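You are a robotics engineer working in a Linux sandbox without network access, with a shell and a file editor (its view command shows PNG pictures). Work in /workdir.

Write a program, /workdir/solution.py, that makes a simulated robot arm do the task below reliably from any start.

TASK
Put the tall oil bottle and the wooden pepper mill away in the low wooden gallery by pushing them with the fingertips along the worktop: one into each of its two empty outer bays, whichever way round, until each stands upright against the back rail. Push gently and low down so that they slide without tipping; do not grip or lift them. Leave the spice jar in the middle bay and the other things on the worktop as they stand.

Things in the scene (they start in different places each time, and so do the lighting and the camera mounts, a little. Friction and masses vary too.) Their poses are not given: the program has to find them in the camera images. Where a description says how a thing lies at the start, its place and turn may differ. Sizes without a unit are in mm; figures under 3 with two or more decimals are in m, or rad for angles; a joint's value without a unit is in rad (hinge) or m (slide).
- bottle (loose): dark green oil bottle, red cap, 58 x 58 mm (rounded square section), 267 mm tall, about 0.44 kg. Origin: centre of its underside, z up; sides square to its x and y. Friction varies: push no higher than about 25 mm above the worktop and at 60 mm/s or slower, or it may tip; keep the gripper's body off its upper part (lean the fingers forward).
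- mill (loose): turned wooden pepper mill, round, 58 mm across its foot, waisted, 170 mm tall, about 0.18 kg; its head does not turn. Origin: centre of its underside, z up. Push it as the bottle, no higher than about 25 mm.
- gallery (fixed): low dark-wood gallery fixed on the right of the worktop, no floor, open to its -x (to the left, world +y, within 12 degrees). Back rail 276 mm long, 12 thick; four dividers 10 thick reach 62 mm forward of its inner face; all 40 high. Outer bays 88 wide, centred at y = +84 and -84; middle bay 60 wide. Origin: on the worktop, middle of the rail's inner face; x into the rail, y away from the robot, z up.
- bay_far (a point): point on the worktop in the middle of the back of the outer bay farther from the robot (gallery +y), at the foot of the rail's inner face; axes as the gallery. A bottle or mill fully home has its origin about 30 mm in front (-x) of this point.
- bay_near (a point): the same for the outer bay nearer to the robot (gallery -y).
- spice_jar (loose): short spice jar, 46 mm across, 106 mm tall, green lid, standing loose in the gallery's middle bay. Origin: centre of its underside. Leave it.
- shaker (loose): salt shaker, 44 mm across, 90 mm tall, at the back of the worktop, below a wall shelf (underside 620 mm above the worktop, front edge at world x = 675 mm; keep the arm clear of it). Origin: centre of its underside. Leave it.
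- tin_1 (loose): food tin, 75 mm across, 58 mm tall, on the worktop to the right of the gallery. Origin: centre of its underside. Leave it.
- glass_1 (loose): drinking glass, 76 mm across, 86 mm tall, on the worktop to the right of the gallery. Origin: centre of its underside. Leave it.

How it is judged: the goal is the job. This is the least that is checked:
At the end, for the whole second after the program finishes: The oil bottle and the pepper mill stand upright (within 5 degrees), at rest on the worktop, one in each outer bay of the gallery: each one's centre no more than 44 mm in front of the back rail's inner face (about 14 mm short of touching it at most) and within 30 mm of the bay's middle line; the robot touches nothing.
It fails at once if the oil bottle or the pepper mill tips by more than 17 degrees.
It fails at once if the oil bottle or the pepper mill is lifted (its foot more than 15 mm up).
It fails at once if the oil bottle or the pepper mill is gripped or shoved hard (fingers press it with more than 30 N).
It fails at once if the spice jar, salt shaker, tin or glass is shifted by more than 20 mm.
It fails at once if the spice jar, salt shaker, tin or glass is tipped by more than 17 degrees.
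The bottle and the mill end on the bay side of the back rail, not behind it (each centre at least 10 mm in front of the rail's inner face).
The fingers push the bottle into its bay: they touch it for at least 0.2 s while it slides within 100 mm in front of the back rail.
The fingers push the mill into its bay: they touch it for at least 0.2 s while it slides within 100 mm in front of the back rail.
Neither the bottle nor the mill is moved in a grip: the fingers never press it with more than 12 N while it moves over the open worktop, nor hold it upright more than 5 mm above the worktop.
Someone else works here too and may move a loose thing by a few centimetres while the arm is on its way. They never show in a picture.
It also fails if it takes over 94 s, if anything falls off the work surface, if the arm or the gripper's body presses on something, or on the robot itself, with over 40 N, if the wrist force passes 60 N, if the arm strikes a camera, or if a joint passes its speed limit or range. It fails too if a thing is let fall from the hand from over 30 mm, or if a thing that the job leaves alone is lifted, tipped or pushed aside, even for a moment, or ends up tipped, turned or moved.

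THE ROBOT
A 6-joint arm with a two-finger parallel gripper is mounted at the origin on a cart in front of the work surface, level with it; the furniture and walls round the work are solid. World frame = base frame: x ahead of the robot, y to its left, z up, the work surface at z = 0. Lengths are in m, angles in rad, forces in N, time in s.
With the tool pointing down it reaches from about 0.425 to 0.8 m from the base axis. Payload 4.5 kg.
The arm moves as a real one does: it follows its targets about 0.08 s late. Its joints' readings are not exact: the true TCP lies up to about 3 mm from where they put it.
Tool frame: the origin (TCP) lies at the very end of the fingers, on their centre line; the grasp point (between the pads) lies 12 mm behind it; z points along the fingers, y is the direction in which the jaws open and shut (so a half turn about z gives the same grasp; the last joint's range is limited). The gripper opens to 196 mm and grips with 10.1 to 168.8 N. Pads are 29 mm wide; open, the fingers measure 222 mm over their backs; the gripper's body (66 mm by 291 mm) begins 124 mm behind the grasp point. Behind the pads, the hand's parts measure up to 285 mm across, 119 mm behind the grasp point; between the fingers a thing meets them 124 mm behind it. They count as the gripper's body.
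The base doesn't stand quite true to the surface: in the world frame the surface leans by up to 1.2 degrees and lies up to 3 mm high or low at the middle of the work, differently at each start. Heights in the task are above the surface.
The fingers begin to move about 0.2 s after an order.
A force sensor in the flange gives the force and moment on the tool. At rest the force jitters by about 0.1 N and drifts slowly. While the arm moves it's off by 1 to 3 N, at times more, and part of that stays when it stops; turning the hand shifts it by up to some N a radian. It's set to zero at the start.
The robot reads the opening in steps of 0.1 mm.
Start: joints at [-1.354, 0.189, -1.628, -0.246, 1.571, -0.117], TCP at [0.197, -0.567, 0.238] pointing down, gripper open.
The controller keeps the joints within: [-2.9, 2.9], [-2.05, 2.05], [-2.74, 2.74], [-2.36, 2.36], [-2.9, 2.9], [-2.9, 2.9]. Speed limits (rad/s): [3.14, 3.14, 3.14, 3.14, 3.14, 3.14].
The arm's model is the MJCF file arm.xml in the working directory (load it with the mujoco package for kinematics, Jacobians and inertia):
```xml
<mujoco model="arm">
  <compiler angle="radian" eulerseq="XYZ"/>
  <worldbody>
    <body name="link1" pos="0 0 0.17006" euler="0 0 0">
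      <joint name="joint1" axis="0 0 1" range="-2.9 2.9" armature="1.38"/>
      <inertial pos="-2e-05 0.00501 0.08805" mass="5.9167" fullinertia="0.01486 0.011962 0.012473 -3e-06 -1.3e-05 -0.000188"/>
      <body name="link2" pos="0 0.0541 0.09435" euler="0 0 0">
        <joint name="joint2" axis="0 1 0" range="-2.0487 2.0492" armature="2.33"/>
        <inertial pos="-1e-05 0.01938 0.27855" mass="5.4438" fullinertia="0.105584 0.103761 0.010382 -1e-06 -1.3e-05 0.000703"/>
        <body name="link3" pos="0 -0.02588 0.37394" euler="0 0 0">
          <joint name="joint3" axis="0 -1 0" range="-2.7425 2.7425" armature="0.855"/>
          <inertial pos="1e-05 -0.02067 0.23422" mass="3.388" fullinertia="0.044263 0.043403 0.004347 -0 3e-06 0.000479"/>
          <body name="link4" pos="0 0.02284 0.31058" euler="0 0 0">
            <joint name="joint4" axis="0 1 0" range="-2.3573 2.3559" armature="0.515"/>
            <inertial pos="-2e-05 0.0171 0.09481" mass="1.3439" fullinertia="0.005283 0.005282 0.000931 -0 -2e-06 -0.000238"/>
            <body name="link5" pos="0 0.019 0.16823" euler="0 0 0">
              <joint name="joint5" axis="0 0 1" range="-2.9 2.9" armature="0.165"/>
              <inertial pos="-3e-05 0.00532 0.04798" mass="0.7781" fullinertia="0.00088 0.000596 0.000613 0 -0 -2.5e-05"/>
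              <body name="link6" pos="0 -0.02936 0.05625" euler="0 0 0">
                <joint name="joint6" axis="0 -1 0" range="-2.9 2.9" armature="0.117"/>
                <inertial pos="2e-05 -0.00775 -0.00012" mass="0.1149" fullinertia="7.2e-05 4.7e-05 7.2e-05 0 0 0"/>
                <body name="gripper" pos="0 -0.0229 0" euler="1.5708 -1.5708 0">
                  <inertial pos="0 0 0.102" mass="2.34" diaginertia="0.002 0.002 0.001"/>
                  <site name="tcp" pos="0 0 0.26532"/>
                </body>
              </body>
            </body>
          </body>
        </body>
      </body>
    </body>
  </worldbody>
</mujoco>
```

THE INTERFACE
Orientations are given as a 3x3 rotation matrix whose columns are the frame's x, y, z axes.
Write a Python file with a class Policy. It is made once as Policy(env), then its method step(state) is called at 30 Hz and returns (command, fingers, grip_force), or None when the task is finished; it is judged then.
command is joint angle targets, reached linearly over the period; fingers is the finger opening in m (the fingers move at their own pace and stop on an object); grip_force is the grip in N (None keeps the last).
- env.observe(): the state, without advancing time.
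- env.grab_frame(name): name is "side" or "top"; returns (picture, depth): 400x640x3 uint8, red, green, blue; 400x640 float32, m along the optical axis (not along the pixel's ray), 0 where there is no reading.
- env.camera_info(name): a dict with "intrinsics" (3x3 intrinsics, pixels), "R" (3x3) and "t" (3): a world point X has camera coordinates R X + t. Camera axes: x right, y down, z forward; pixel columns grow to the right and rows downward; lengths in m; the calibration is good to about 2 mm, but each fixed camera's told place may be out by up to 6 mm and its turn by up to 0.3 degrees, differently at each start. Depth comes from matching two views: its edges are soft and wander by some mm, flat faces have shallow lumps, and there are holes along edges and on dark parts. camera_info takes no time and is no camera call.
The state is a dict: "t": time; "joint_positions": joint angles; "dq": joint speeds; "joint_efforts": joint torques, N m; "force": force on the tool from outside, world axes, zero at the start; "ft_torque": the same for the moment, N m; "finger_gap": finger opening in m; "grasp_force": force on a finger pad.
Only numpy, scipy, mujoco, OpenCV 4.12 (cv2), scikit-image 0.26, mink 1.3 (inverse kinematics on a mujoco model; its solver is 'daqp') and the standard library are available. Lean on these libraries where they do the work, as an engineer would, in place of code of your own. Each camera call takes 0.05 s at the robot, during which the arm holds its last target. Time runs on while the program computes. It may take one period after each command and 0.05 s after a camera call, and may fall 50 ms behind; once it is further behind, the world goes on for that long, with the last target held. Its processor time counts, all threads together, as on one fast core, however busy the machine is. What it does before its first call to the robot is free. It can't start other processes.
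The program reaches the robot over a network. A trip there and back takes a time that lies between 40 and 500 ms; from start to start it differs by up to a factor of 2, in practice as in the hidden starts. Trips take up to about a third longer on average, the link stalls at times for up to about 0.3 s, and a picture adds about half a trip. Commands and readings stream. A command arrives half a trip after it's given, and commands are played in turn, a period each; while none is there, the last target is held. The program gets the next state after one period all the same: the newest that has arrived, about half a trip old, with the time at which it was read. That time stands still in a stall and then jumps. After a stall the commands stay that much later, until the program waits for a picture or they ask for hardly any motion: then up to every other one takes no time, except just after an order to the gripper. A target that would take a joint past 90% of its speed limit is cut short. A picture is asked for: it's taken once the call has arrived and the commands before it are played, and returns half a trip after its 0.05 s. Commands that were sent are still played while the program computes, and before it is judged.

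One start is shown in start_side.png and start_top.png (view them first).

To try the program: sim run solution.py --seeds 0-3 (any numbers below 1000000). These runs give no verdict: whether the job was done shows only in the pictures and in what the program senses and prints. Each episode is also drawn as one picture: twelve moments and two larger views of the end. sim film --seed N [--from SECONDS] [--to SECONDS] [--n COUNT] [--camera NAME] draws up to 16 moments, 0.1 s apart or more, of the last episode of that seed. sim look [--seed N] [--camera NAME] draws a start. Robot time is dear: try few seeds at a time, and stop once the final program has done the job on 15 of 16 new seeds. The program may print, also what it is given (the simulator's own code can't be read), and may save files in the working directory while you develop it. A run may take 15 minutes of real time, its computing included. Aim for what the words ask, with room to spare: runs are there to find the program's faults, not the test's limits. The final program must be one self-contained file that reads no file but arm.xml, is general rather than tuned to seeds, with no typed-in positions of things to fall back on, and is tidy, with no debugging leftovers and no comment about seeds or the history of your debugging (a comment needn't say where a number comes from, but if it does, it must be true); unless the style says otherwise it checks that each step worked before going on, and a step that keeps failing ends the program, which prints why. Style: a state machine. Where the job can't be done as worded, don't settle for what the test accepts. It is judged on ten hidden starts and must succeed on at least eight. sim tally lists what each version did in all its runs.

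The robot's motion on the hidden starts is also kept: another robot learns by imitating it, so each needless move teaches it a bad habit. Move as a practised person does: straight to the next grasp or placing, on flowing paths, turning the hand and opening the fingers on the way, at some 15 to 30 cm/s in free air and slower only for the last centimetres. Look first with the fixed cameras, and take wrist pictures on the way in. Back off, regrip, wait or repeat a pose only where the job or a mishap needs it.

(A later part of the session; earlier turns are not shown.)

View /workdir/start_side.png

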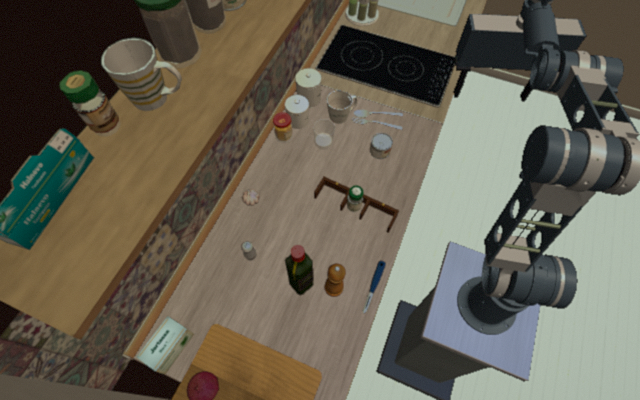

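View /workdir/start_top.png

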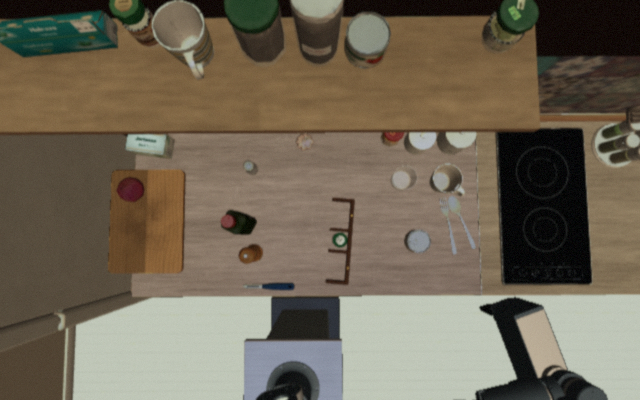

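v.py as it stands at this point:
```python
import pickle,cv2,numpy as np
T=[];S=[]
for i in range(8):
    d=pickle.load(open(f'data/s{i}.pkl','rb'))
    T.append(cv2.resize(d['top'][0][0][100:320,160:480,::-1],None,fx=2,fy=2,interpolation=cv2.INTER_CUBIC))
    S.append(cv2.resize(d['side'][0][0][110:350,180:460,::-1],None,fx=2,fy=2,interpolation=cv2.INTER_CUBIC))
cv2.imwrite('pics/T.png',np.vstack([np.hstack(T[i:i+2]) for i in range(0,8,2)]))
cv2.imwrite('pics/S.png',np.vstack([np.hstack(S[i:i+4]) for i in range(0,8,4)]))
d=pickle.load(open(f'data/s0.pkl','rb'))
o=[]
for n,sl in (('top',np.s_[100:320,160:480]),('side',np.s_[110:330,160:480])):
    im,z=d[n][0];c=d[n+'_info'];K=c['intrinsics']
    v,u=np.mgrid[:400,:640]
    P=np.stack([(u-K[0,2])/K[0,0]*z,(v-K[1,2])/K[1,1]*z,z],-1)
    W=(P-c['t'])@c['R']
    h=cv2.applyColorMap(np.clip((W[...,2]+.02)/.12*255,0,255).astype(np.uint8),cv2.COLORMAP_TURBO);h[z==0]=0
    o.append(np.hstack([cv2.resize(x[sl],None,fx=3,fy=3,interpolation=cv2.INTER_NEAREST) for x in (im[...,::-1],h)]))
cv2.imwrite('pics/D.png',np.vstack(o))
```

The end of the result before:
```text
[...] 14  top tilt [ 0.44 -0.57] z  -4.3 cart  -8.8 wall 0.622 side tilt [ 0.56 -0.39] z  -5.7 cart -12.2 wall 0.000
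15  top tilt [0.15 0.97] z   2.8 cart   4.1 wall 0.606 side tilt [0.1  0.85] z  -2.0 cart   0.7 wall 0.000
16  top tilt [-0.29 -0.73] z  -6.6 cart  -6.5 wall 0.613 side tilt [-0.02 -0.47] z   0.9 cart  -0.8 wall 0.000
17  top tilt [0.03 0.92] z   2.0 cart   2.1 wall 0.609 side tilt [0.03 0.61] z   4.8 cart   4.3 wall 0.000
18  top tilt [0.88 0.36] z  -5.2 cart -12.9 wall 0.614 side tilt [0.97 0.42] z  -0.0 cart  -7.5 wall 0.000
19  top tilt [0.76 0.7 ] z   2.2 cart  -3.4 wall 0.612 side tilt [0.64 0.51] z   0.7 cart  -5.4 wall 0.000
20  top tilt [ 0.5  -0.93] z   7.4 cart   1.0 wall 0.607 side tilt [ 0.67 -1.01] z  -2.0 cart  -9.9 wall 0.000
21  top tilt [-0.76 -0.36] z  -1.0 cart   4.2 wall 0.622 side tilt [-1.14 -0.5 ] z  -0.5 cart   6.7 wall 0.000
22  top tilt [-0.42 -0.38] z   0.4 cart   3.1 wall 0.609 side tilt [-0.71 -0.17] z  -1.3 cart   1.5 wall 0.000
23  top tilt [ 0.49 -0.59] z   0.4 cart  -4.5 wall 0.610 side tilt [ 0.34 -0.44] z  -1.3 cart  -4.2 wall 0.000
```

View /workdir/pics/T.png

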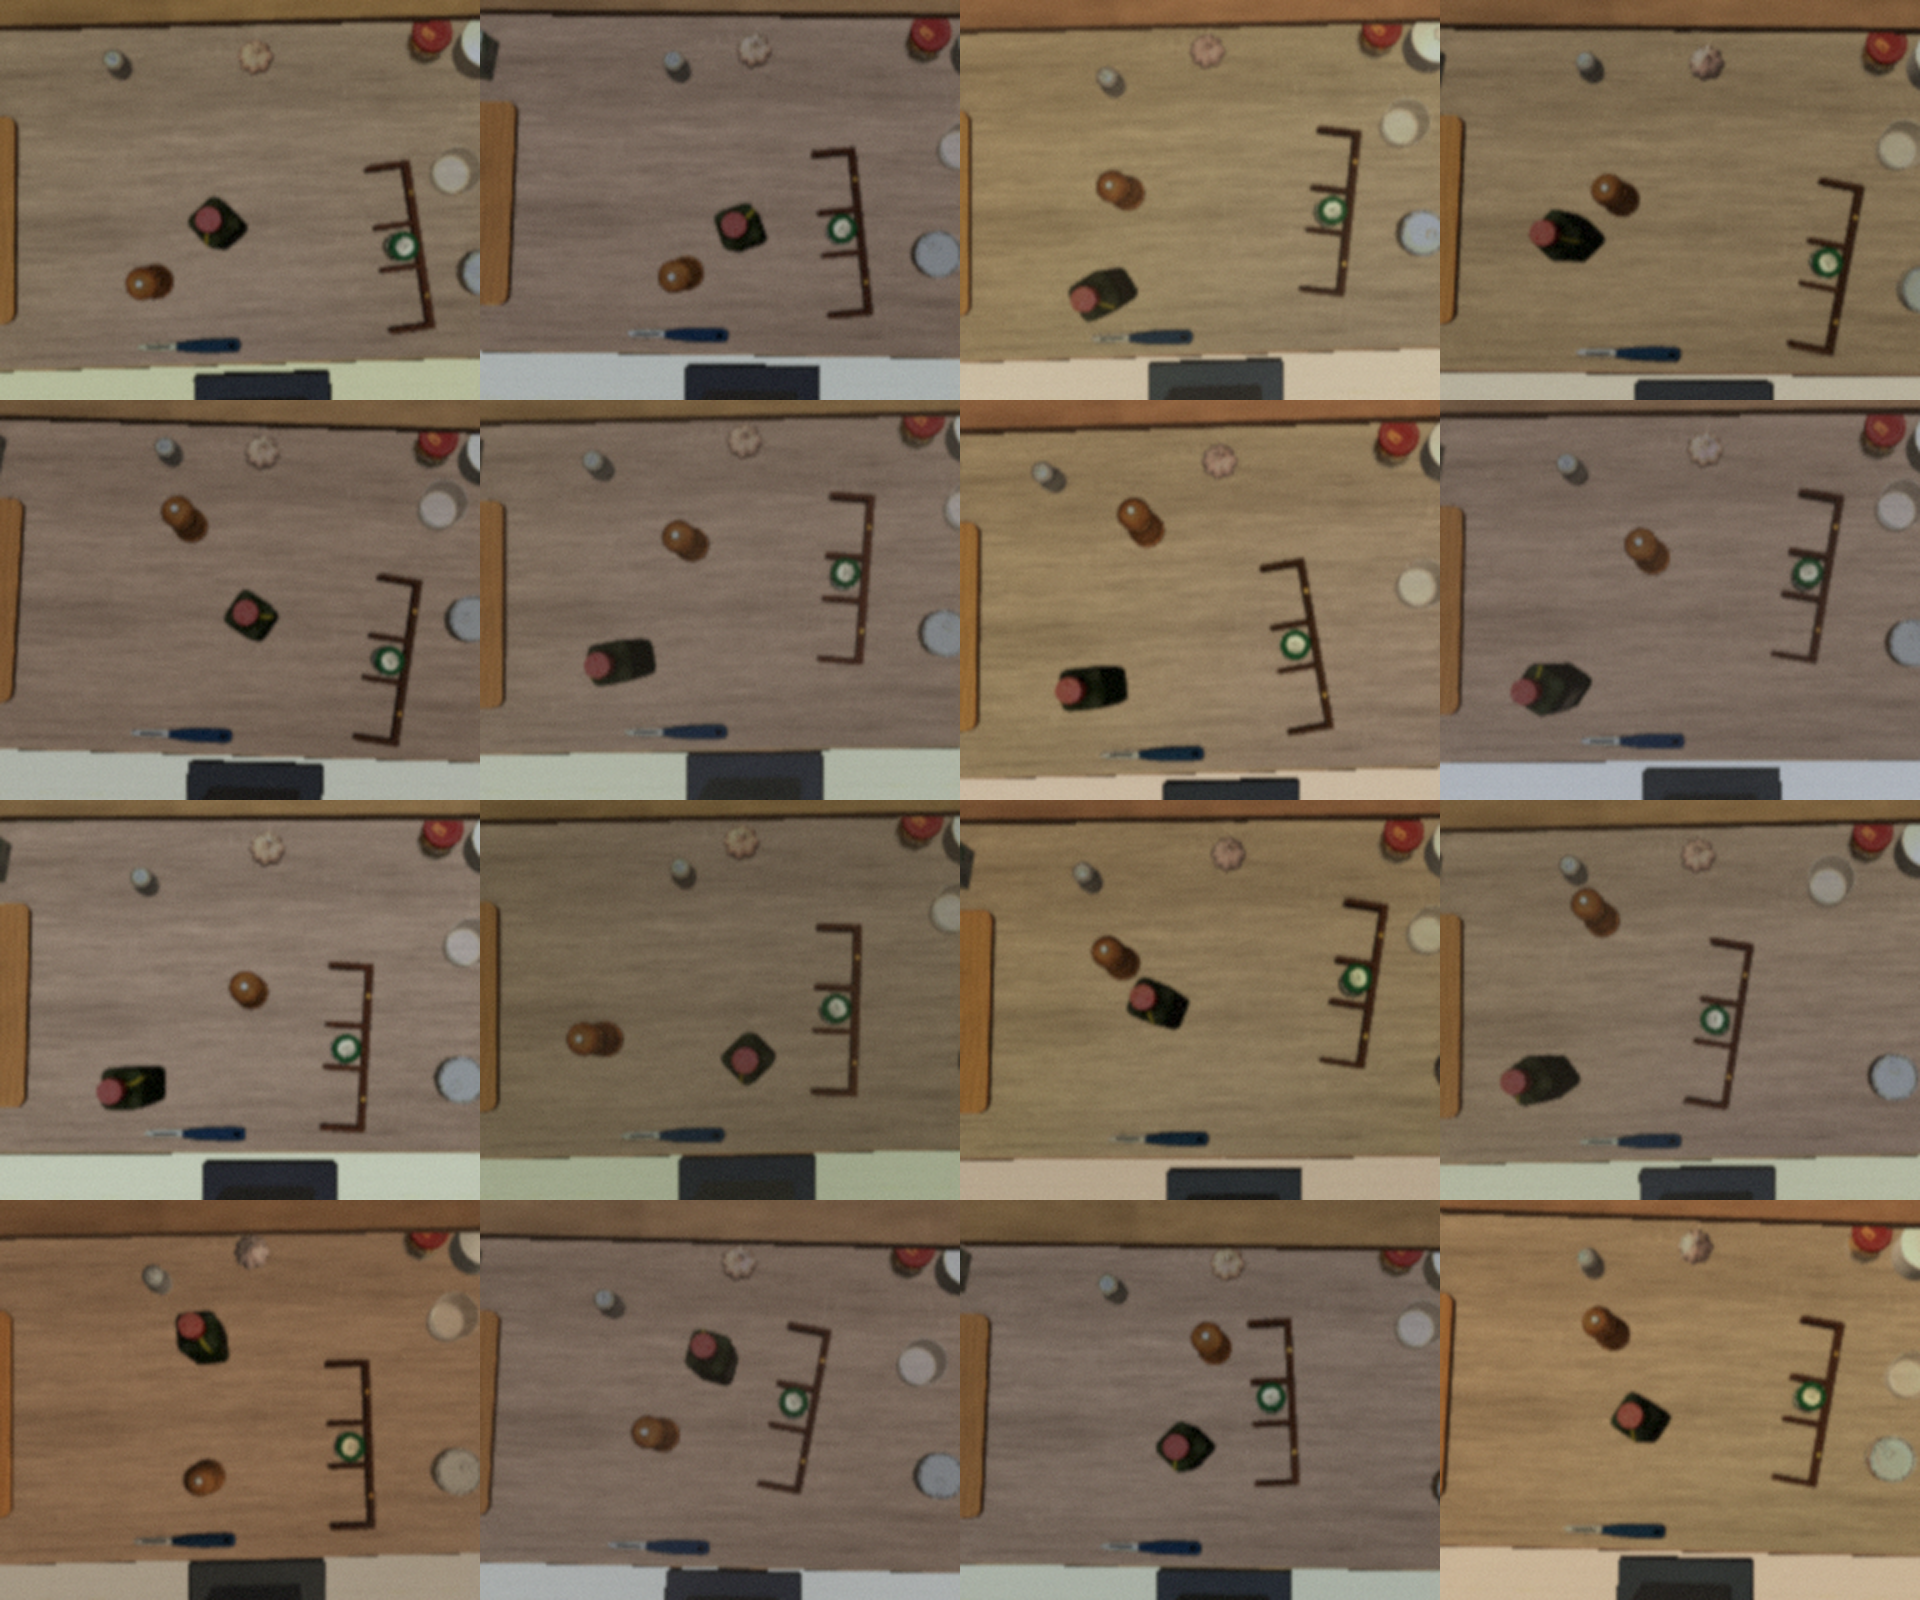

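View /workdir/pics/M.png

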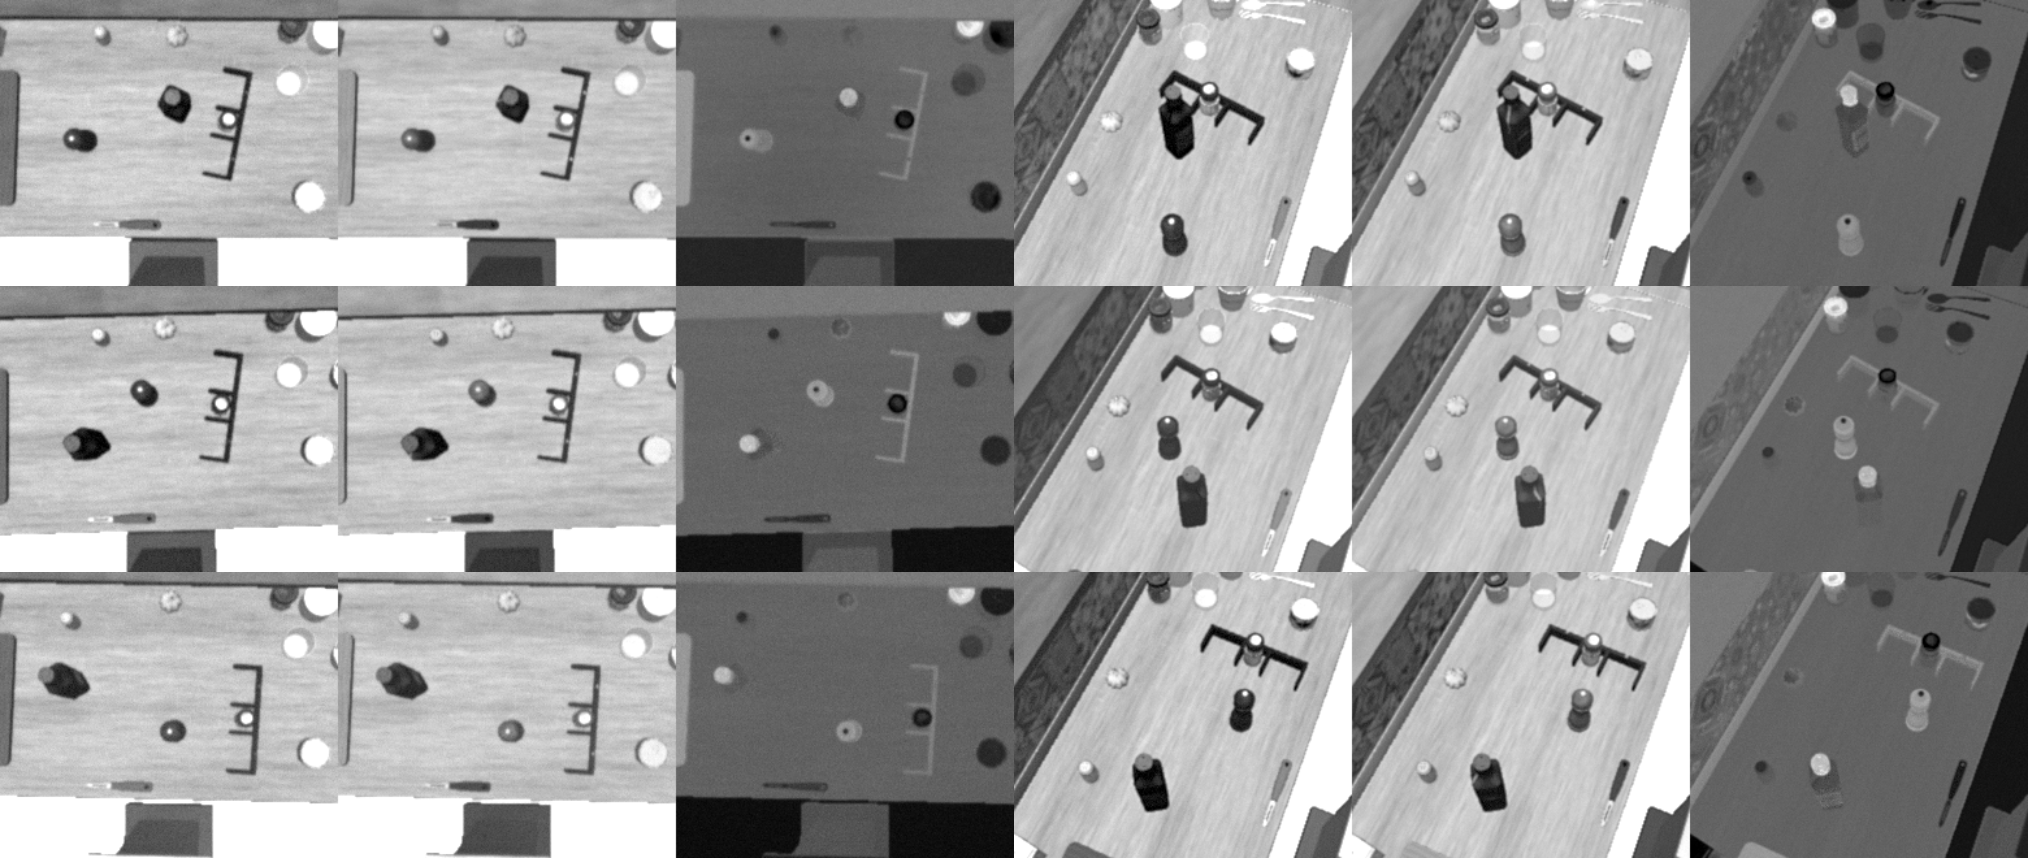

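```bash
cd /workdir; mkdir -p src; cat > src/a_head.py <<'E'
"""Push the oil bottle and the pepper mill into the outer bays of the gallery.

The hand leans forward and pushes with the tips of its two slightly opened
fingers, which cradle the round mill and lie flat on a side of the bottle, so
that either one follows the hand along a curved stroke.  Things are located by
fitting their outlines to the top camera's picture; the fingers are located in
the same way, which ties that camera to the arm.

Everything is planned in the worktop frame: the world frame, tilted and raised
so that the worktop is z = 0.  A thing's pose is (x, y, yaw).  A hand pose is
(x, y, z, yaw, lean, roll): the TCP, the direction in which the hand faces, and
its tilts forwards and sideways.
"""
import itertools
from dataclasses import dataclass

import cv2
import mink
import mujoco
import numpy as np
from scipy import ndimage
from scipy.interpolate import BPoly, CubicSpline
from scipy.optimize import least_squares
from scipy.spatial.transform import Rotation

cv2.setNumThreads(1)

PERIOD = 1 / 30
DEG = np.pi / 180

# Where the work is looked for: (x, y) limits of the open worktop, and its middle.
WORK_LOW, WORK_HIGH = np.array([0.33, -0.36]), np.array([0.78, 0.36])
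WORK_MIDDLE = (WORK_LOW + WORK_HIGH) / 2
SHELF_EDGE, SHELF_UNDERSIDE = 0.675, 0.620

# The gallery, in its own frame: its boards as (x0, x1, y0, y1).
BAY_DEPTH, BAY_MIDDLES, GALLERY_HEIGHT = 0.062, (-0.084, 0.084), 0.040
BOARDS = [(0.0, 0.012, -0.138, 0.138)] + [
    (-BAY_DEPTH, 0.0, y - 0.005, y + 0.005) for y in (-0.133, -0.035, 0.035, 0.133)]

# The things: half their width at the foot, and sections (z, half width, corner radius).
HALF_WIDTH = 0.029
HEIGHT = {"bottle": 0.267, "mill": 0.170}
SECTIONS = {
    "bottle": [[(0.0, 0.029, 0.008), (0.185, 0.029, 0.008), (0.235, 0.015, 0.015)],
               [(0.245, 0.017, 0.017), (0.267, 0.017, 0.017)]],
    "mill": [[(0.0, 0.029, 0.029), (0.025, 0.028, 0.028), (0.080, 0.018, 0.018)],
             [(0.110, 0.021, 0.021), (0.130, 0.025, 0.025), (0.150, 0.019, 0.019)]],
}

# The hand, in the tool frame.
FINGER_HALF_WIDTH, FINGER_LENGTH = 0.0145, 0.131
TIP_THICKNESS, FINGER_THICKNESS = 0.007, 0.012
BODY_HALF = np.array([0.033, 0.1455, 0.067])
BODY_CENTRE = np.array([0.0, 0.0, -0.198])


class Failure(Exception):
    """The job cannot go on; the message says why."""


def wrap(angle, period=2 * np.pi):
    return (angle + period / 2) % period - period / 2


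def heading(yaw):
    return np.stack([np.cos(yaw), np.sin(yaw)], -1)


def turned(xy, yaw):
    c, s = np.cos(yaw), np.sin(yaw)
    return np.stack([c * xy[..., 0] - s * xy[..., 1], s * xy[..., 0] + c * xy[..., 1]], -1)


def to_local(frame, xy):
    return turned(xy - frame[:2], -frame[2])


def from_local(frame, xy):
    return frame[:2] + turned(np.asarray(xy), frame[2])


def box_corners(*ranges):
    return np.array(list(itertools.product(*ranges)))


def box_distance(points, centre, half):
    """Signed distance from points to an axis-aligned box."""
    d = np.abs(points - centre) - half
    return np.sqrt((np.maximum(d, 0) ** 2).sum(-1)) + np.minimum(d.max(-1), 0)


def hand_axes(hand):
    """Tool axes, as columns, of hand poses (..., 6)."""
    cy, cl, cr = np.moveaxis(np.cos(hand[..., 3:]), -1, 0)
    sy, sl, sr = np.moveaxis(np.sin(hand[..., 3:]), -1, 0)
    front = np.stack([cy * cl, sy * cl, sl], -1)
    right = np.stack([sy, -cy, 0 * cy], -1)
    down = np.stack([cy * sl, sy * sl, -cl], -1)
    cr, sr = cr[..., None], sr[..., None]
    return np.stack([front, cr * right + sr * down, cr * down - sr * right], -1)


def hand_pose(position, axes):
    """Inverse of hand_axes for one pose."""
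    yaw, pitch, roll = Rotation.from_matrix(axes * [1, -1, -1]).as_euler("ZYX")
    return np.r_[position, yaw, -pitch, roll]


E
cat > src/b_see.py <<'E'
# ---------------------------------------------------------------- seeing

def section_points(z, half, radius):
    angles = np.arange(20) // 5 * np.pi / 2 + np.arange(20) % 5 * np.pi / 8
    corner = (np.arange(20) // 5 + 0.5) * np.pi / 2
    xy = np.sqrt(2) * (half - radius) * heading(corner) + radius * heading(angles)
    return np.c_[xy, np.full(20, z)]


# Outline models: lists of convex parts, each given by its corner points.
SHAPES = {name: [np.vstack([section_points(*s) for s in part]) for part in parts]
          for name, parts in SECTIONS.items()}
SHAPES["gallery"] = [box_corners(b[:2], b[2:], (0, GALLERY_HEIGHT)) for b in BOARDS]


def placed(name, pose):
    return [np.c_[from_local(pose, p[:, :2]), p[:, 2]] for p in SHAPES[name]]


def finger_parts(hand, gap):
    inner = gap / 2
    width = (-FINGER_HALF_WIDTH, FINGER_HALF_WIDTH)
    finger = np.vstack([box_corners(width, (inner, inner + TIP_THICKNESS), (0,)),
                        box_corners(width, (inner, inner + FINGER_THICKNESS), (-FINGER_LENGTH,))])
    return [hand[:3] + (finger * [1, side, 1]) @ hand_axes(hand).T for side in (1, -1)]


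def body_part(hand):
    return hand[:3] + (BODY_CENTRE + box_corners(*[(-h, h) for h in BODY_HALF])) @ hand_axes(hand).T


class Camera:
    """A fixed camera: camera coordinates are R X + t."""

    def __init__(self, info):
        self.K, self.R, self.t = (np.array(info[k], float) for k in ("intrinsics", "R", "t"))
        v, u = np.mgrid[:400, :640]
        self.rays = (np.dstack([u, v, np.ones_like(u)]) @ np.linalg.inv(self.K).T).astype(np.float32)

    def project(self, points):
        p = (points @ self.R.T + self.t) @ self.K.T
        return p[..., :2] / p[..., 2:]

    def cloud(self, depth):
        to_frame = np.c_[self.R.T, -self.R.T @ self.t]
        points = cv2.transform(self.rays * depth[..., None], to_frame)
        points[depth <= 0] = -1.0
        return points

    def point_at_height(self, pixel, z):
        ray = self.R.T @ np.linalg.solve(self.K, np.r_[pixel, 1])
        centre = -self.R.T @ self.t
        return (centre + ray * (z - centre[2]) / ray[2])[:2]

    def rebase(self, rotation, origin):
        """Work from now on in the frame that has these axes and this origin."""
        self.R, self.t = self.R @ rotation, self.R @ origin + self.t


def over_worktop(points):
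    x, y = points[..., 0], points[..., 1]
    return (x > WORK_LOW[0]) & (x < WORK_HIGH[0]) & (y > WORK_LOW[1]) & (y < WORK_HIGH[1])


def fit_worktop(points):
    """Slopes in x and y, and the height at the middle of the work."""
    points = points[::2, ::2]
    points = points[over_worktop(points) & (np.abs(points[..., 2]) < 0.03)]
    if len(points) < 1000:
        raise Failure("the worktop is not in view")
    terms = np.c_[points[:, :2] - WORK_MIDDLE, np.ones(len(points))]
    keep = np.ones(len(points), bool)
    for _ in range(5):
        plane = np.linalg.lstsq(terms[keep], points[keep, 2], rcond=None)[0]
        error = points[:, 2] - terms @ plane
        keep = np.abs(error) < 2.5 * error[keep].std()
    return plane


def plane_frame(plane):
    """Axes and origin of the frame whose z = 0 is that plane; the middle of the work keeps its x, y."""
    rotation = Rotation.from_rotvec([plane[1], -plane[0], 0]).as_matrix()
    return rotation, np.r_[WORK_MIDDLE, plane[2]] - rotation @ np.r_[WORK_MIDDLE, 0]


class View:
    """One picture, with the means to find things in it."""

    def __init__(self, camera, picture, depth):
        self.camera = camera
        self.points = camera.cloud(depth)
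        self.on_worktop = over_worktop(self.points)
        bare = self.on_worktop & (np.abs(self.points[..., 2]) < 0.006)
        if bare.sum() < 1000:
            raise Failure("the worktop is not in view")
        red, green, blue = cv2.split(picture / np.median(picture[bare][::5], axis=0).astype(np.float32))
        self.red = np.clip((red - green - 0.05) / 0.35, 0, 1)
        self.orange = (red - blue > 0.2) & (blue < 0.6)
        dark = np.clip((0.92 - np.minimum(np.minimum(red, green), blue)) / 0.55, 0, 1)
        self.solid = np.maximum(dark, self.red)

    def outside(self, parts, pixels):
        """How far pixels lie outside the outline of convex parts, in pixels."""
        distance = np.full(len(pixels), np.inf)
        for part in parts:
            hull = cv2.convexHull(self.camera.project(part).astype(np.float32))[:, 0].astype(float)
            edges = np.roll(hull, -1, 0) - hull
            lengths = np.hypot(*edges.T)
            real = lengths > 0.05
            normals = edges[real, ::-1] * [1, -1] / lengths[real, None]
            reach = pixels @ normals.T - (hull[real] * normals).sum(1)
            distance = np.minimum(distance, reach.max(1))
        return distance

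    def rim(self, parts, width, others):
        """The pixels round an outline that belong to none of the other parts."""
        corners = self.camera.project(np.vstack(parts))
        u0, v0 = np.clip(corners.min(0) - width, 0, (639, 399)).astype(int)
        u1, v1 = np.clip(corners.max(0) + width + 1, 0, (639, 399)).astype(int)
        pixels = np.mgrid[u0:u1 + 1, v0:v1 + 1].reshape(2, -1).T
        pixels = pixels[np.abs(self.outside(parts, pixels)) < width]
        return pixels[self.outside(others, pixels) > 2.0]

    def mismatch(self, parts, pixels, image):
        cover = 0.5 - 0.5 * np.tanh(self.outside(parts, pixels) / 0.9)
        return cover - image[pixels[:, 1], pixels[:, 0]]

    def fit(self, model, start, others, with_cap=False):
        """Fit model(values) to the picture; returns the values and the share of the rim that disagrees."""
        values = np.array(start, float)
        scale = np.array([0.003, 0.003, 0.1])[:len(values)]
        for width in (4.5, 3.0):
            pixels = self.rim(model(values), width, others)
            cap_pixels = self.rim(model(values)[-1:], width, []) if with_cap else None
            if len(pixels) < 40:
                return values, 1.0

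            def residuals(step):
                parts = model(values + scale * (step - 1))
                errors = self.mismatch(parts, pixels, self.solid)
                if with_cap:
                    errors = np.r_[errors, self.mismatch(parts[-1:], cap_pixels, self.red)]
                return errors

            result = least_squares(residuals, np.ones(len(values)), diff_step=0.03, loss="soft_l1",
                                   f_scale=0.3, xtol=0.01, max_nfev=8)
            values = values + scale * (result.x - 1)
        return values, float(np.mean(np.abs(result.fun) > 0.5))

    def find_gallery(self):
        cell = 0.004
        x, y = np.meshgrid(*map(np.arange, WORK_LOW - 0.06, WORK_HIGH + 0.03, (cell, cell)), indexing="ij")
        pixels = self.camera.project(np.dstack([x, y, np.full_like(x, 0.03)])).astype(np.float32)
        low = (self.points[..., 2] > 0.008) & (self.points[..., 2] < 0.06)
        plan_view = cv2.remap(self.solid * low, pixels, None, cv2.INTER_LINEAR)
        offsets = np.moveaxis(np.mgrid[-40:41, -26:27], 0, -1) * cell
        best = (-1.0, None)
        for yaw in np.arange(-106, -73, 4) * DEG:
            template = (gallery_distance(turned(offsets, -yaw)) < 0.001).astype(np.float32)
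            _, score, _, (j, i) = cv2.minMaxLoc(cv2.matchTemplate(plan_view, template, cv2.TM_CCOEFF_NORMED))
            if score > best[0]:
                best = (score, [x[i + 40, j + 26], y[i + 40, j + 26], yaw])
        pose, disagreement = self.fit(lambda p: placed("gallery", p), best[1], [])
        return pose if disagreement < 0.25 else None

    def spot(self, name):
        """Rough place of a thing from the coloured blob at its top, or None."""
        colour, low, high, level = {"bottle": (self.red > 0.6, 0.22, 0.29, 0.258),
                                    "mill": (self.orange, 0.11, 0.19, 0.140)}[name]
        z = self.points[..., 2]
        mask = colour & self.on_worktop & (z > low) & (z < high)
        count, _, stats, centres = cv2.connectedComponentsWithStats(mask.astype(np.uint8))
        if count < 2 or stats[1:, cv2.CC_STAT_AREA].max() < 30:
            return None
        return self.camera.point_at_height(centres[1 + stats[1:, cv2.CC_STAT_AREA].argmax()], level)

    def find_thing(self, name, xy, others):
        """Pose of a thing that was spotted at xy, or None if its outline isn't there."""
        if name == "mill":
            xy, disagreement = self.fit(lambda p: placed(name, np.r_[p, 0]), xy, others)
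            return np.r_[xy, 0] if disagreement < 0.2 else None
        pixels = self.rim(placed(name, np.r_[xy, 0]), 6, others)
        yaw = min(np.arange(0, 90, 15) * DEG, key=lambda a: np.square(
            self.mismatch(placed(name, np.r_[xy, a]), pixels, self.solid)).sum())
        pose, disagreement = self.fit(lambda p: placed(name, p), np.r_[xy, yaw], others, with_cap=True)
        return pose if disagreement < 0.2 else None


def gallery_distance(xy):
    """Signed distance to the gallery's boards from points given in its frame."""
    return np.min([box_distance(xy, ((x0 + x1) / 2, (y0 + y1) / 2), ((x1 - x0) / 2, (y1 - y0) / 2))
                   for x0, x1, y0, y1 in BOARDS], axis=0)


E
cat > t1.py <<'E'
import pickle,time
exec(open('src/a_head.py').read()+open('src/b_see.py').read())
np.set_printoptions(precision=3,suppress=True,linewidth=200)
def load(i,n):
    d=pickle.load(open(f'data/s{i}.pkl','rb'));c=Camera(d[n+'_info']);im,z=d[n][0]
    c.rebase(*plane_frame(fit_worktop(c.cloud(z))));return View(c,im,z),im
def scene(v):
    g=v.find_gallery();sp={k:v.spot(k) for k in HEIGHT};o={}
    for k,k2 in(('bottle','mill'),('mill','bottle')):
        o[k]=v.find_thing(k,sp[k],placed(k2,o[k2] if o.get(k2) is not None else np.r_[sp[k2],0])+(placed('gallery',g) if g is not None else []))
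    o['gallery']=g
    return o
if __name__=='__main__':
  out=[];ims=[]
  for i in range(24):
    t=time.process_time();v,im=load(i,'top');o=scene(v);t=time.process_time()-t
    v2,im2=load(i,'side');o2=scene(v2);out.append((o,o2))
    f=lambda p:np.r_[p[:2]*1e3,wrap(p[2],np.pi/2)/DEG].round(1) if p is not None else None
    g=o['gallery']
    print(i,'%.2f'%t,'G',f(g),'B',f(o['bottle']),'M',f(o['mill'])[:2],'loc',(to_local(g,o['bottle'][:2])*1e3).round(),(to_local(g,o['mill'][:2])*1e3).round(),'D %.0f'%(1e3*np.hypot(*(o['bottle']-o['mill'])[:2])),'| side-top',*[f(o2[k]-o[k]) if o2[k] is not None and o[k] is not None else None for k in o])
    if i in(0,3,18):
      for vv,ii,oo in((v,im,o),(v2,im2,o2)):
        u0=(vv.camera.project(np.array([.53,.06,.05]))-[100,75]).astype(int);s=5
        I=cv2.resize(ii[u0[1]:u0[1]+150,u0[0]:u0[0]+200,::-1],None,fx=s,fy=s,interpolation=cv2.INTER_CUBIC)
        for k,p in oo.items():
          if p is not None:
            for P in placed(k,p): cv2.polylines(I,[cv2.convexHull(((vv.camera.project(P)-u0+.5)*s-.5).round().astype(np.int32))],True,(0,255,255),1)
        ims.append(I)
  pickle.dump(out,open('data/scenes.pkl','wb'))
  cv2.imwrite('pics/F.png',np.vstack([np.hstack(ims[i:i+2]) for i in(0,2,4)]))
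E
OMP_NUM_THREADS=1 OPENBLAS_NUM_THREADS=1 python t1.py
```

View /workdir/pics/F.png

```text
0 0.19 G [ 576.2 -192.3  -11.4] B [618.8 -42.6 -26.7] M [537.1 188.4] loc [-155.   12.] [-366. -113.] D 245 | side-top [-7.2  2.2 -1.8] [-7.2  0.4  0. ] [-6.2  2.4  0.4]
1 0.19 G [ 513.4 -205.3   10.3] B [462.8 109.3  27.5] M [616.6 165.5] loc [-318.    6.] [-346.  168.] D 164 | side-top [  3.6 -12.1   0.6] [  4.7 -15.4   0. ] [  3.4 -13.9  -0.2]
2 0.17 G [ 525.  -153.5   -9.4] B [628.9  38.8  -9.6] M [432.7 108.4] loc [-207.   71.] [-243. -134.] D 208 | side-top [1.7 7.9 2.6] [2.9 4.  0. ] [3.1 8.1 0.1]
3 0.18 G [ 473.6 -266.4    2. ] B [680.3 159.1 -33. ] M [457.4 -75. ] loc [-418.  221.] [-192.  -10.] D 323 | side-top [0.3 2.5 2. ] [1.4 2.4 0. ] [-0.   5.2 -0.1]
4 0.17 G [ 589.6 -196.3   -9.9] B [507.7 145.3  31.4] M [627.9  15.1] loc [-322. -139.] [-215.    2.] D 177 | side-top [ 1.6 -5.1  1.3] [ 1.9 -5.5  0. ] [ 3.9 -2.7  0.4]
5 0.16 G [ 482.6 -180.    -5.2] B [530.8  14.3  10.9] M [447.6 192.9] loc [-198.   30.] [-368.  -69.] D 197 | side-top [-2.   2.6 -0.9] [-1.9 -0.7  0. ] [-0.2  2.2  0.4]
6 0.14 G [ 500.  -259.6   -2.7] B [577.7 198.6  33.3] M [466.6 -58.2] loc [-461.   56.] [-200.  -43.] D 280 | side-top [ 5.1  6.3 -0.9] [3.4 3.8 0. ] [ 2.1  5.7 -0.3]
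7 0.15 G [ 568.6 -201.5   -6.1] B [522.5 -11.1   4.4] M [628.2  73.8] loc [-184.  -66.] [-280.   30.] D 136 | side-top [0.5 3.  1.9] [1.4 1.9 0. ] [0.1 5.3 0.1]
8 0.15 G [ 480.2 -295.8    6.6] B [517.2  14.2  41.5] M [431.5 128.7] loc [-304.   72.] [-427.    0.] D 143 | side-top [-1.5 -0.3 -3.5] [-0.4 -3.   0. ] [-1.4  1.2  0. ]
9 0.14 G [ 504.  -210.6    6.2] B [502.9 -28.9  20.4] M [430.7  69.7] loc [-181.   19.] [-287.  -43.] D 122 | side-top [-6.8  2.  -2.4] [-6.9  0.3  0. ] [-5.   2.6  0.4]
Traceback (most recent call last):
  File "/workdir/t1.py", line 17, in <module>
    v2,im2=load(i,'side');o2=scene(v2);out.append((o,o2))
                             ~~~~~^^^^
  File "/workdir/t1.py", line 10, in scene
    o[k]=v.find_thing(k,sp[k],placed(k2,o[k2] if o.get(k2) is not None else np.r_[sp[k2],0])+(placed('gallery',g) if g is not None else []))
         ~~~~~~~~~~~~^^^^^^^^^^^^^^^^^^^^^^^^^^^^^^^^^^^^^^^^^^^^^^^^^^^^^^^^^^^^^^^^^^^^^^^^^^^^^^^^^^^^^^^^^^^^^^^^^^^^^^^^^^^^^^^^^^^^^^^
  File "<string>", line 291, in find_thing
  File "<string>", line 126, in placed
  File "<string>", line 80, in from_local
IndexError: index 2 is out of bounds for axis 0 with size 2
```

```text
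The path /workdir/pics/F.png does not exist. Please provide a valid path.
```

```bash
cd /workdir; export OMP_NUM_THREADS=1 OPENBLAS_NUM_THREADS=1; cat > t2.py <<'E'
from t1 import *
import t1
V=[]
for i in range(0,24):
  for n in('top','side'):
    v,_=load(i,n)
    try:o=scene(v)
    except Exception: continue
    if all(p is not None for p in o.values()):V.append((v,o))
def shape(k,a):
    if k=='bottle': S=[[(0,a[0],a[1]),(a[2],a[3],a[4]),(a[5],a[6],a[6])],[(a[7],a[8],a[8]),(.267,a[8],a[8])]]
    else: S=[[(0,a[0],a[0]),(a[1],a[2],a[2]),(.08,a[3],a[3])],[(.11,a[4],a[4]),(a[5],a[6],a[6]),(.152,a[7],a[7])]]
    SHAPES[k]=[np.vstack([section_points(*s) for s in p]) for p in S];return S
for k,k2,a in(('bottle','mill',[.029,.008,.185,.029,.008,.235,.015,.245,.017]),('mill','bottle',[.029,.025,.028,.018,.021,.13,.025,.019])):
  a=np.array(a)
  for it in range(4):
    D=[]
    for v,o in V:
        oth=placed(k2,o[k2])+placed('gallery',o['gallery'])
        o[k]=v.find_thing(k,o[k][:2],oth);P=placed(k,o[k]);D.append((v,o[k],v.rim(P,3,oth),v.rim(P[-1:],3,[])))
    def f(x):
        shape(k,x);return np.concatenate([np.r_[v.mismatch(placed(k,p),px,v.solid),v.mismatch(placed(k,p)[-1:],pc,v.red) if k=='bottle' else []] for v,p,px,pc in D])
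    r=least_squares(f,a,diff_step=.01,x_scale=.001,loss='soft_l1',f_scale=.3,max_nfev=10);a=r.x;shape(k,a);print(k,(a*1e3).round(1),r.cost)
E
python t2.py
```

```text
bottle [ 29.2  11.4 189.5  29.8  12.3 228.2  19.1 238.4  15.7] 264.1732420927323
bottle [ 29.2  11.5 189.3  29.9  12.9 232.4  17.2 237.   15.5] 259.91717045761544
bottle [ 29.3  11.6 189.   30.   13.  232.5  17.  236.4  15.4] 260.02994397434856
bottle [ 29.3  11.7 188.8  30.   13.  232.7  16.9 236.   15.4] 259.28462734249564
mill [ 29.2  33.2  26.9  19.1  24.  136.1  24.6  17.4] 117.09243764548123
mill [ 29.1  32.4  27.1  19.   23.9 136.5  24.6  17. ] 114.26757282490566
mill [ 29.1  32.4  27.1  19.   23.9 136.7  24.7  15.8] 114.42724088147732
mill [ 29.   32.1  27.2  19.   23.9 136.9  24.7  15.8] 114.18101151387472
```

```bash
cd /workdir; export OMP_NUM_THREADS=1 OPENBLAS_NUM_THREADS=1; python - <<'E'
s=open('src/a_head.py').read()
a=s.index('SECTIONS = {');b=s.index('# The hand, in')
s=s[:a]+'''SECTIONS = {
    "bottle": [[(0.0, 0.029, 0.012), (0.189, 0.030, 0.013), (0.233, 0.017, 0.017)],
               [(0.236, 0.0154, 0.0154), (0.267, 0.0154, 0.0154)]],
    "mill": [[(0.0, 0.029, 0.029), (0.032, 0.027, 0.027), (0.080, 0.019, 0.019)],
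             [(0.110, 0.024, 0.024), (0.137, 0.0247, 0.0247), (0.152, 0.016, 0.016)]],
}

'''+s[b:]
open('src/a_head.py','w').write(s)
s=open('t1.py').read().replace("o2=scene(v2);","o2=scene(v2) if v2.spot('mill') is not None else o;")
open('t1.py','w').write(s)
E
python t1.py
```

View /workdir/pics/F.png

```text
0 0.21 G [ 576.2 -192.3  -11.4] B [618.1 -42.9 -26.9] M [536.9 187.6] loc [-155.   12.] [-365. -113.] D 244 | side-top [-6.3  2.1  2. ] [-7.6  1.9  0. ] [-6.2  2.4  0.4]
1 0.17 G [ 513.4 -205.3   10.3] B [462.7 109.1  28.4] M [616.3 164.9] loc [-318.    6.] [-346.  167.] D 163 | side-top [  4.1 -12.6   0.1] [  4.7 -14.4   0. ] [  3.4 -13.9  -0.2]
2 0.15 G [ 525.  -153.5   -9.4] B [628.5  38.6  -9.1] M [432.8 107.8] loc [-206.   71.] [-243. -134.] D 208 | side-top [ 2.4  7.8 -0.2] [2.7 5.3 0. ] [3.1 8.1 0.1]
3 0.14 G [ 473.6 -266.4    2. ] B [680.6 159.6 -32.5] M [457.5 -75.1] loc [-419.  222.] [-192.  -10.] D 324 | side-top [0.7 1.5 2. ] [1.3 2.2 0. ] [-0.   5.2 -0.1]
4 0.15 G [ 589.6 -196.3   -9.9] B [507.5 145.2  32.7] M [627.6  14.8] loc [-322. -139.] [-214.    1.] D 177 | side-top [ 2.2 -5.6 -0. ] [ 2.1 -5.2  0. ] [ 3.9 -2.7  0.4]
5 0.16 G [ 482.6 -180.    -5.2] B [530.5  13.7  11.1] M [447.6 192.1] loc [-197.   30.] [-367.  -68.] D 197 | side-top [-1.4  2.2 -1.7] [-2.2  0.9  0. ] [-0.2  2.2  0.4]
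6 0.16 G [ 500.  -259.6   -2.7] B [577.8 198.5  32.1] M [466.6 -58.3] loc [-461.   56.] [-199.  -43.] D 280 | side-top [ 5.5  5.8 -0.3] [3.4 4.1 0. ] [ 2.1  5.7 -0.3]
7 0.16 G [ 568.6 -201.5   -6.1] B [522.2 -11.6   3.9] M [627.8  73.4] loc [-184.  -66.] [-280.   30.] D 136 | side-top [1.  3.  0.8] [1.6 2.4 0. ] [0.1 5.3 0.1]
8 0.16 G [ 480.2 -295.8    6.6] B [517.   13.7  41.5] M [431.5 128.1] loc [-303.   72.] [-427.    0.] D 143 | side-top [-1.1 -0.5 -0.4] [-0.6 -1.7  0. ] [-1.4  1.2  0. ]
9 0.15 G [ 504.  -210.6    6.2] B [502.7 -29.5  20.1] M [430.7  69.2] loc [-180.   18.] [-286.  -43.] D 122 | side-top [-6.3  2.2 -1.5] [-7.   1.3  0. ] [-5.   2.6  0.4]
Traceback (most recent call last):
  File "/workdir/t1.py", line 17, in <module>
    v2,im2=load(i,'side');o2=scene(v2) if v2.spot('mill') is not None else o;out.append((o,o2))
                             ~~~~~^^^^
  File "/workdir/t1.py", line 10, in scene
    o[k]=v.find_thing(k,sp[k],placed(k2,o[k2] if o.get(k2) is not None else np.r_[sp[k2],0])+(placed('gallery',g) if g is not None else []))
         ~~~~~~~~~~~~^^^^^^^^^^^^^^^^^^^^^^^^^^^^^^^^^^^^^^^^^^^^^^^^^^^^^^^^^^^^^^^^^^^^^^^^^^^^^^^^^^^^^^^^^^^^^^^^^^^^^^^^^^^^^^^^^^^^^^^
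  File "<string>", line 291, in find_thing
  File "<string>", line 126, in placed
  File "<string>", line 80, in from_local
IndexError: index 2 is out of bounds for axis 0 with size 2
```

```text
The path /workdir/pics/F.png does not exist. Please provide a valid path.
```

```bash
cd /workdir; export OMP_NUM_THREADS=1 OPENBLAS_NUM_THREADS=1; cat > t3.py <<'E'
from t1 import *
for i in range(24):
  s=''
  for n in('top','side'):
    v,im=load(i,n);z=v.points[...,2];bg=np.median(im[v.on_worktop&(abs(z)<.006)],axis=0);r=im/bg
    k=v.on_worktop&(z>.255)&(z<.29);k2=v.on_worktop&(z>.14)&(z<.18)&(r[...,0]>.55)&(r[...,2]<.7)&(r[...,0]-r[...,2]>.1)
    s+=f'{n} bg{bg} cap{k.sum()} {np.median(r[k],axis=0).round(2)} mill{k2.sum()} {np.median(r[k2],axis=0).round(2)} '
  print(i,s)
E
python t3.py
```

```text
0 top bg[150. 118.  87.] cap70 [0.88 0.63 0.71] mill77 [0.71 0.53 0.36] side bg[166. 132.  99.] cap82 [0.92 0.61 0.67] mill157 [0.74 0.58 0.32] 
1 top bg[129. 114.  79.] cap100 [0.87 0.56 0.65] mill121 [0.74 0.52 0.34] side bg[159. 143. 100.] cap104 [0.92 0.61 0.71] mill113 [0.8  0.58 0.32] 
2 top bg[135. 117.  91.] cap94 [0.87 0.55 0.65] mill95 [0.75 0.57 0.37] side bg[162. 145. 110.] cap63 [0.92 0.61 0.67] mill152 [0.8  0.61 0.34] 
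3 top bg[146. 122.  92.] cap77 [0.87 0.57 0.65] mill72 [0.72 0.52 0.36] side bg[163. 132.  99.] cap92 [0.91 0.61 0.66] mill83 [0.72 0.56 0.28] 
4 top bg[120. 104.  91.] cap96 [0.87 0.55 0.61] mill94 [0.77 0.59 0.36] side bg[160. 143. 129.] cap111 [0.92 0.63 0.68] mill109 [0.82 0.66 0.38] 
5 top bg[118. 103.  93.] cap87 [0.86 0.56 0.62] mill99 [0.76 0.59 0.34] side bg[140. 126. 119.] cap58 [0.88 0.53 0.6 ] mill148 [0.82 0.64 0.33] 
6 top bg[114.  98.  86.] cap62 [0.87 0.58 0.64] mill105 [0.77 0.62 0.43] side bg[129. 114. 101.] cap119 [0.91 0.6  0.65] mill99 [0.8  0.61 0.3 ] 
7 top bg[121. 103.  90.] cap105 [0.86 0.55 0.6 ] mill95 [0.77 0.6  0.38] side bg[162. 143. 128.] cap64 [0.92 0.63 0.69] mill125 [0.81 0.63 0.33] 
8 top bg[126. 110.  92.] cap93 [0.86 0.55 0.65] mill115 [0.74 0.54 0.32] side bg[147. 132. 106.] cap65 [0.92 0.64 0.7 ] mill127 [0.84 0.66 0.42] 
9 top bg[117. 101.  89.] cap71 [0.86 0.55 0.62] mill126 [0.76 0.58 0.35] side bg[158. 141. 125.] cap68 [0.91 0.63 0.69] mill139 [0.83 0.66 0.41] 
10 top bg[145. 125.  92.] cap112 [0.88 0.61 0.7 ] mill94 [0.79 0.58 0.42] side bg[158. 138. 100.] cap100 [0.92 0.69 0.78] mill135 [0.84 0.69 0.56] 
11 top bg[127. 109.  82.] cap90 [0.87 0.55 0.63] mill81 [0.75 0.56 0.37] side bg[159. 135. 101.] cap100 [0.92 0.67 0.71] mill131 [0.82 0.68 0.47] 
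12 top bg[119. 102.  88.] cap77 [0.87 0.54 0.61] mill100 [0.76 0.59 0.36] side bg[141. 123. 109.] cap64 [0.92 0.61 0.68] mill85 [0.8  0.62 0.3 ] 
13 top bg[122. 105.  92.] cap108 [0.86 0.57 0.62] mill96 [0.77 0.6  0.4 ] side bg[144. 126. 108.] cap93 [0.92 0.6  0.69] mill130 [0.8  0.6  0.29] 
14 top bg[143. 122.  93.] cap78 [0.87 0.56 0.63] mill122 [0.73 0.52 0.33] side bg[149. 129.  98.] cap114 [0.91 0.6  0.66] mill130 [0.77 0.55 0.27] 
15 top bg[121. 105.  93.] cap81 [0.88 0.61 0.67] mill97 [0.79 0.63 0.44] side bg[151. 133. 119.] cap135 [0.92 0.61 0.68] mill131 [0.82 0.65 0.33] 
16 top bg[132. 116. 102.] cap100 [0.86 0.54 0.6 ] mill113 [0.75 0.56 0.33] side bg[158. 139. 124.] cap110 [0.91 0.61 0.68] mill105 [0.79 0.6  0.27] 
17 top bg[110.  96.  76.] cap83 [0.87 0.59 0.71] mill111 [0.78 0.6  0.41] side bg[139. 124.  95.] cap99 [0.91 0.56 0.63] mill115 [0.81 0.62 0.32] 
18 top bg[132. 114.  83.] cap90 [0.87 0.56 0.66] mill97 [0.73 0.5  0.35] side bg[162. 137. 100.] cap59 [0.91 0.6  0.66] mill123 [0.78 0.57 0.31] 
19 top bg[125. 108.  91.] cap73 [0.88 0.6  0.67] mill87 [0.77 0.61 0.41] side bg[136. 123. 101.] cap127 [0.92 0.59 0.71] mill106 [0.83 0.62 0.3 ] 
20 top bg[130.  99.  72.] cap89 [0.9  0.58 0.64] mill105 [0.75 0.61 0.43] side bg[173. 137. 103.] cap78 [0.89 0.59 0.65] mill74 [0.74 0.6  0.32] 
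21 top bg[117. 100.  87.] cap73 [0.87 0.59 0.64] mill128 [0.78 0.62 0.45] side bg[164. 142. 126.] cap84 [0.91 0.61 0.67] mill112 [0.8  0.63 0.31] 
22 top bg[116. 101.  90.] cap77 [0.87 0.55 0.62] mill94 [0.77 0.58 0.33] side bg[128. 117. 107.] cap58 [0.91 0.64 0.69] mill131 [0.81 0.64 0.38] 
23 top bg[149. 122.  85.] cap75 [0.87 0.59 0.66] mill76 [0.73 0.54 0.39] side bg[150. 124.  86.] cap88 [0.91 0.59 0.65] mill112 [0.8  0.65 0.32]
```

```bash
cd /workdir; export OMP_NUM_THREADS=1 OPENBLAS_NUM_THREADS=1; sed -i 's|(red - green - 0.05) / 0.35|(red - green - 0.03) / 0.24|; s|(red - blue > 0.2) \& (blue < 0.6)|(red - blue > 0.15) \& (blue < 0.75)|; s|blue)) / 0.55|blue)) / 0.52|; s|self.red > 0.6,|self.red > 0.45,|' src/b_see.py; python t1.py
```

View /workdir/pics/F.png

```text
0 0.24 G [ 576.2 -192.3  -11.4] B [618.2 -42.8 -26.9] M [536.9 187.6] loc [-155.   12.] [-365. -113.] D 244 | side-top [-6.5  1.7  2.8] [-7.6  1.8  0. ] [-6.3  2.4  0.3]
1 0.18 G [ 513.4 -205.3   10.3] B [462.6 109.3  28.6] M [616.4 164.9] loc [-319.    6.] [-346.  167.] D 164 | side-top [  4.4 -13.4   0.4] [  4.7 -14.4   0. ] [  3.4 -13.9  -0.2]
2 0.17 G [ 525.  -153.5   -9.4] B [628.7  38.7  -8.7] M [432.8 107.9] loc [-207.   71.] [-243. -134.] D 208 | side-top [ 2.5  7.  -0.8] [2.7 5.2 0. ] [3.  8.1 0.1]
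3 0.16 G [ 473.6 -266.4    2. ] B [681.  160.3 -32.5] M [457.5 -75.1] loc [-419.  222.] [-192.  -10.] D 325 | side-top [0.6 0.5 2.4] [1.3 2.2 0. ] [-0.   5.2 -0.1]
4 0.15 G [ 589.6 -196.4   -9.9] B [507.5 145.5  33.1] M [627.6  14.8] loc [-323. -140.] [-215.    1.] D 178 | side-top [ 2.4 -6.3 -0.1] [ 2.1 -5.2  0. ] [ 3.9 -2.7  0.4]
5 0.18 G [ 482.6 -180.    -5.2] B [530.4  13.7  11.1] M [447.6 192.1] loc [-197.   30.] [-367.  -68.] D 197 | side-top [-1.2  1.7 -2.1] [-2.2  0.9  0. ] [-0.2  2.2  0.4]
6 0.18 G [ 500.  -259.6   -2.7] B [578.  199.2  32.1] M [466.6 -58.3] loc [-462.   56.] [-200.  -43.] D 281 | side-top [ 5.5  4.7 -0.7] [3.4 4.1 0. ] [ 2.   5.7 -0.3]
7 0.18 G [ 568.6 -201.5   -6.1] B [522.2 -11.7   4. ] M [627.9  73.4] loc [-184.  -66.] [-280.   30.] D 136 | side-top [1.2 2.7 0.2] [1.6 2.3 0. ] [0.1 5.2 0.1]
8 0.15 G [ 480.2 -295.8    6.6] B [517.   13.6  41.4] M [431.5 128.1] loc [-303.   72.] [-427.   -0.] D 143 | side-top [-1.  -0.8  0.2] [-0.6 -1.8  0. ] [-1.4  1.2  0. ]
9 0.15 G [ 504.  -210.6    6.2] B [502.7 -29.5  20. ] M [430.7  69.2] loc [-180.   18.] [-286.  -43.] D 122 | side-top [-6.1  2.1 -1.2] [-7.   1.3  0. ] [-5.   2.6  0.4]
Traceback (most recent call last):
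  File "/workdir/t1.py", line 20, in <module>
    print(i,'%.2f'%t,'G',f(g),'B',f(o['bottle']),'M',f(o['mill'])[:2],'loc',(to_local(g,o['bottle'][:2])*1e3).round(),(to_local(g,o['mill'][:2])*1e3).round(),'D %.0f'%(1e3*np.hypot(*(o['bottle']-o['mill'])[:2])),'| side-top',*[f(o2[k]-o[k]) if o2[k] is not None and o[k] is not None else None for k in o])
                                                                             ~~~~~~~~^^^^^^^^^^^^^^^^^^^
  File "<string>", line 76, in to_local
TypeError: 'NoneType' object is not subscriptable
```

```text
The path /workdir/pics/F.png does not exist. Please provide a valid path.
```

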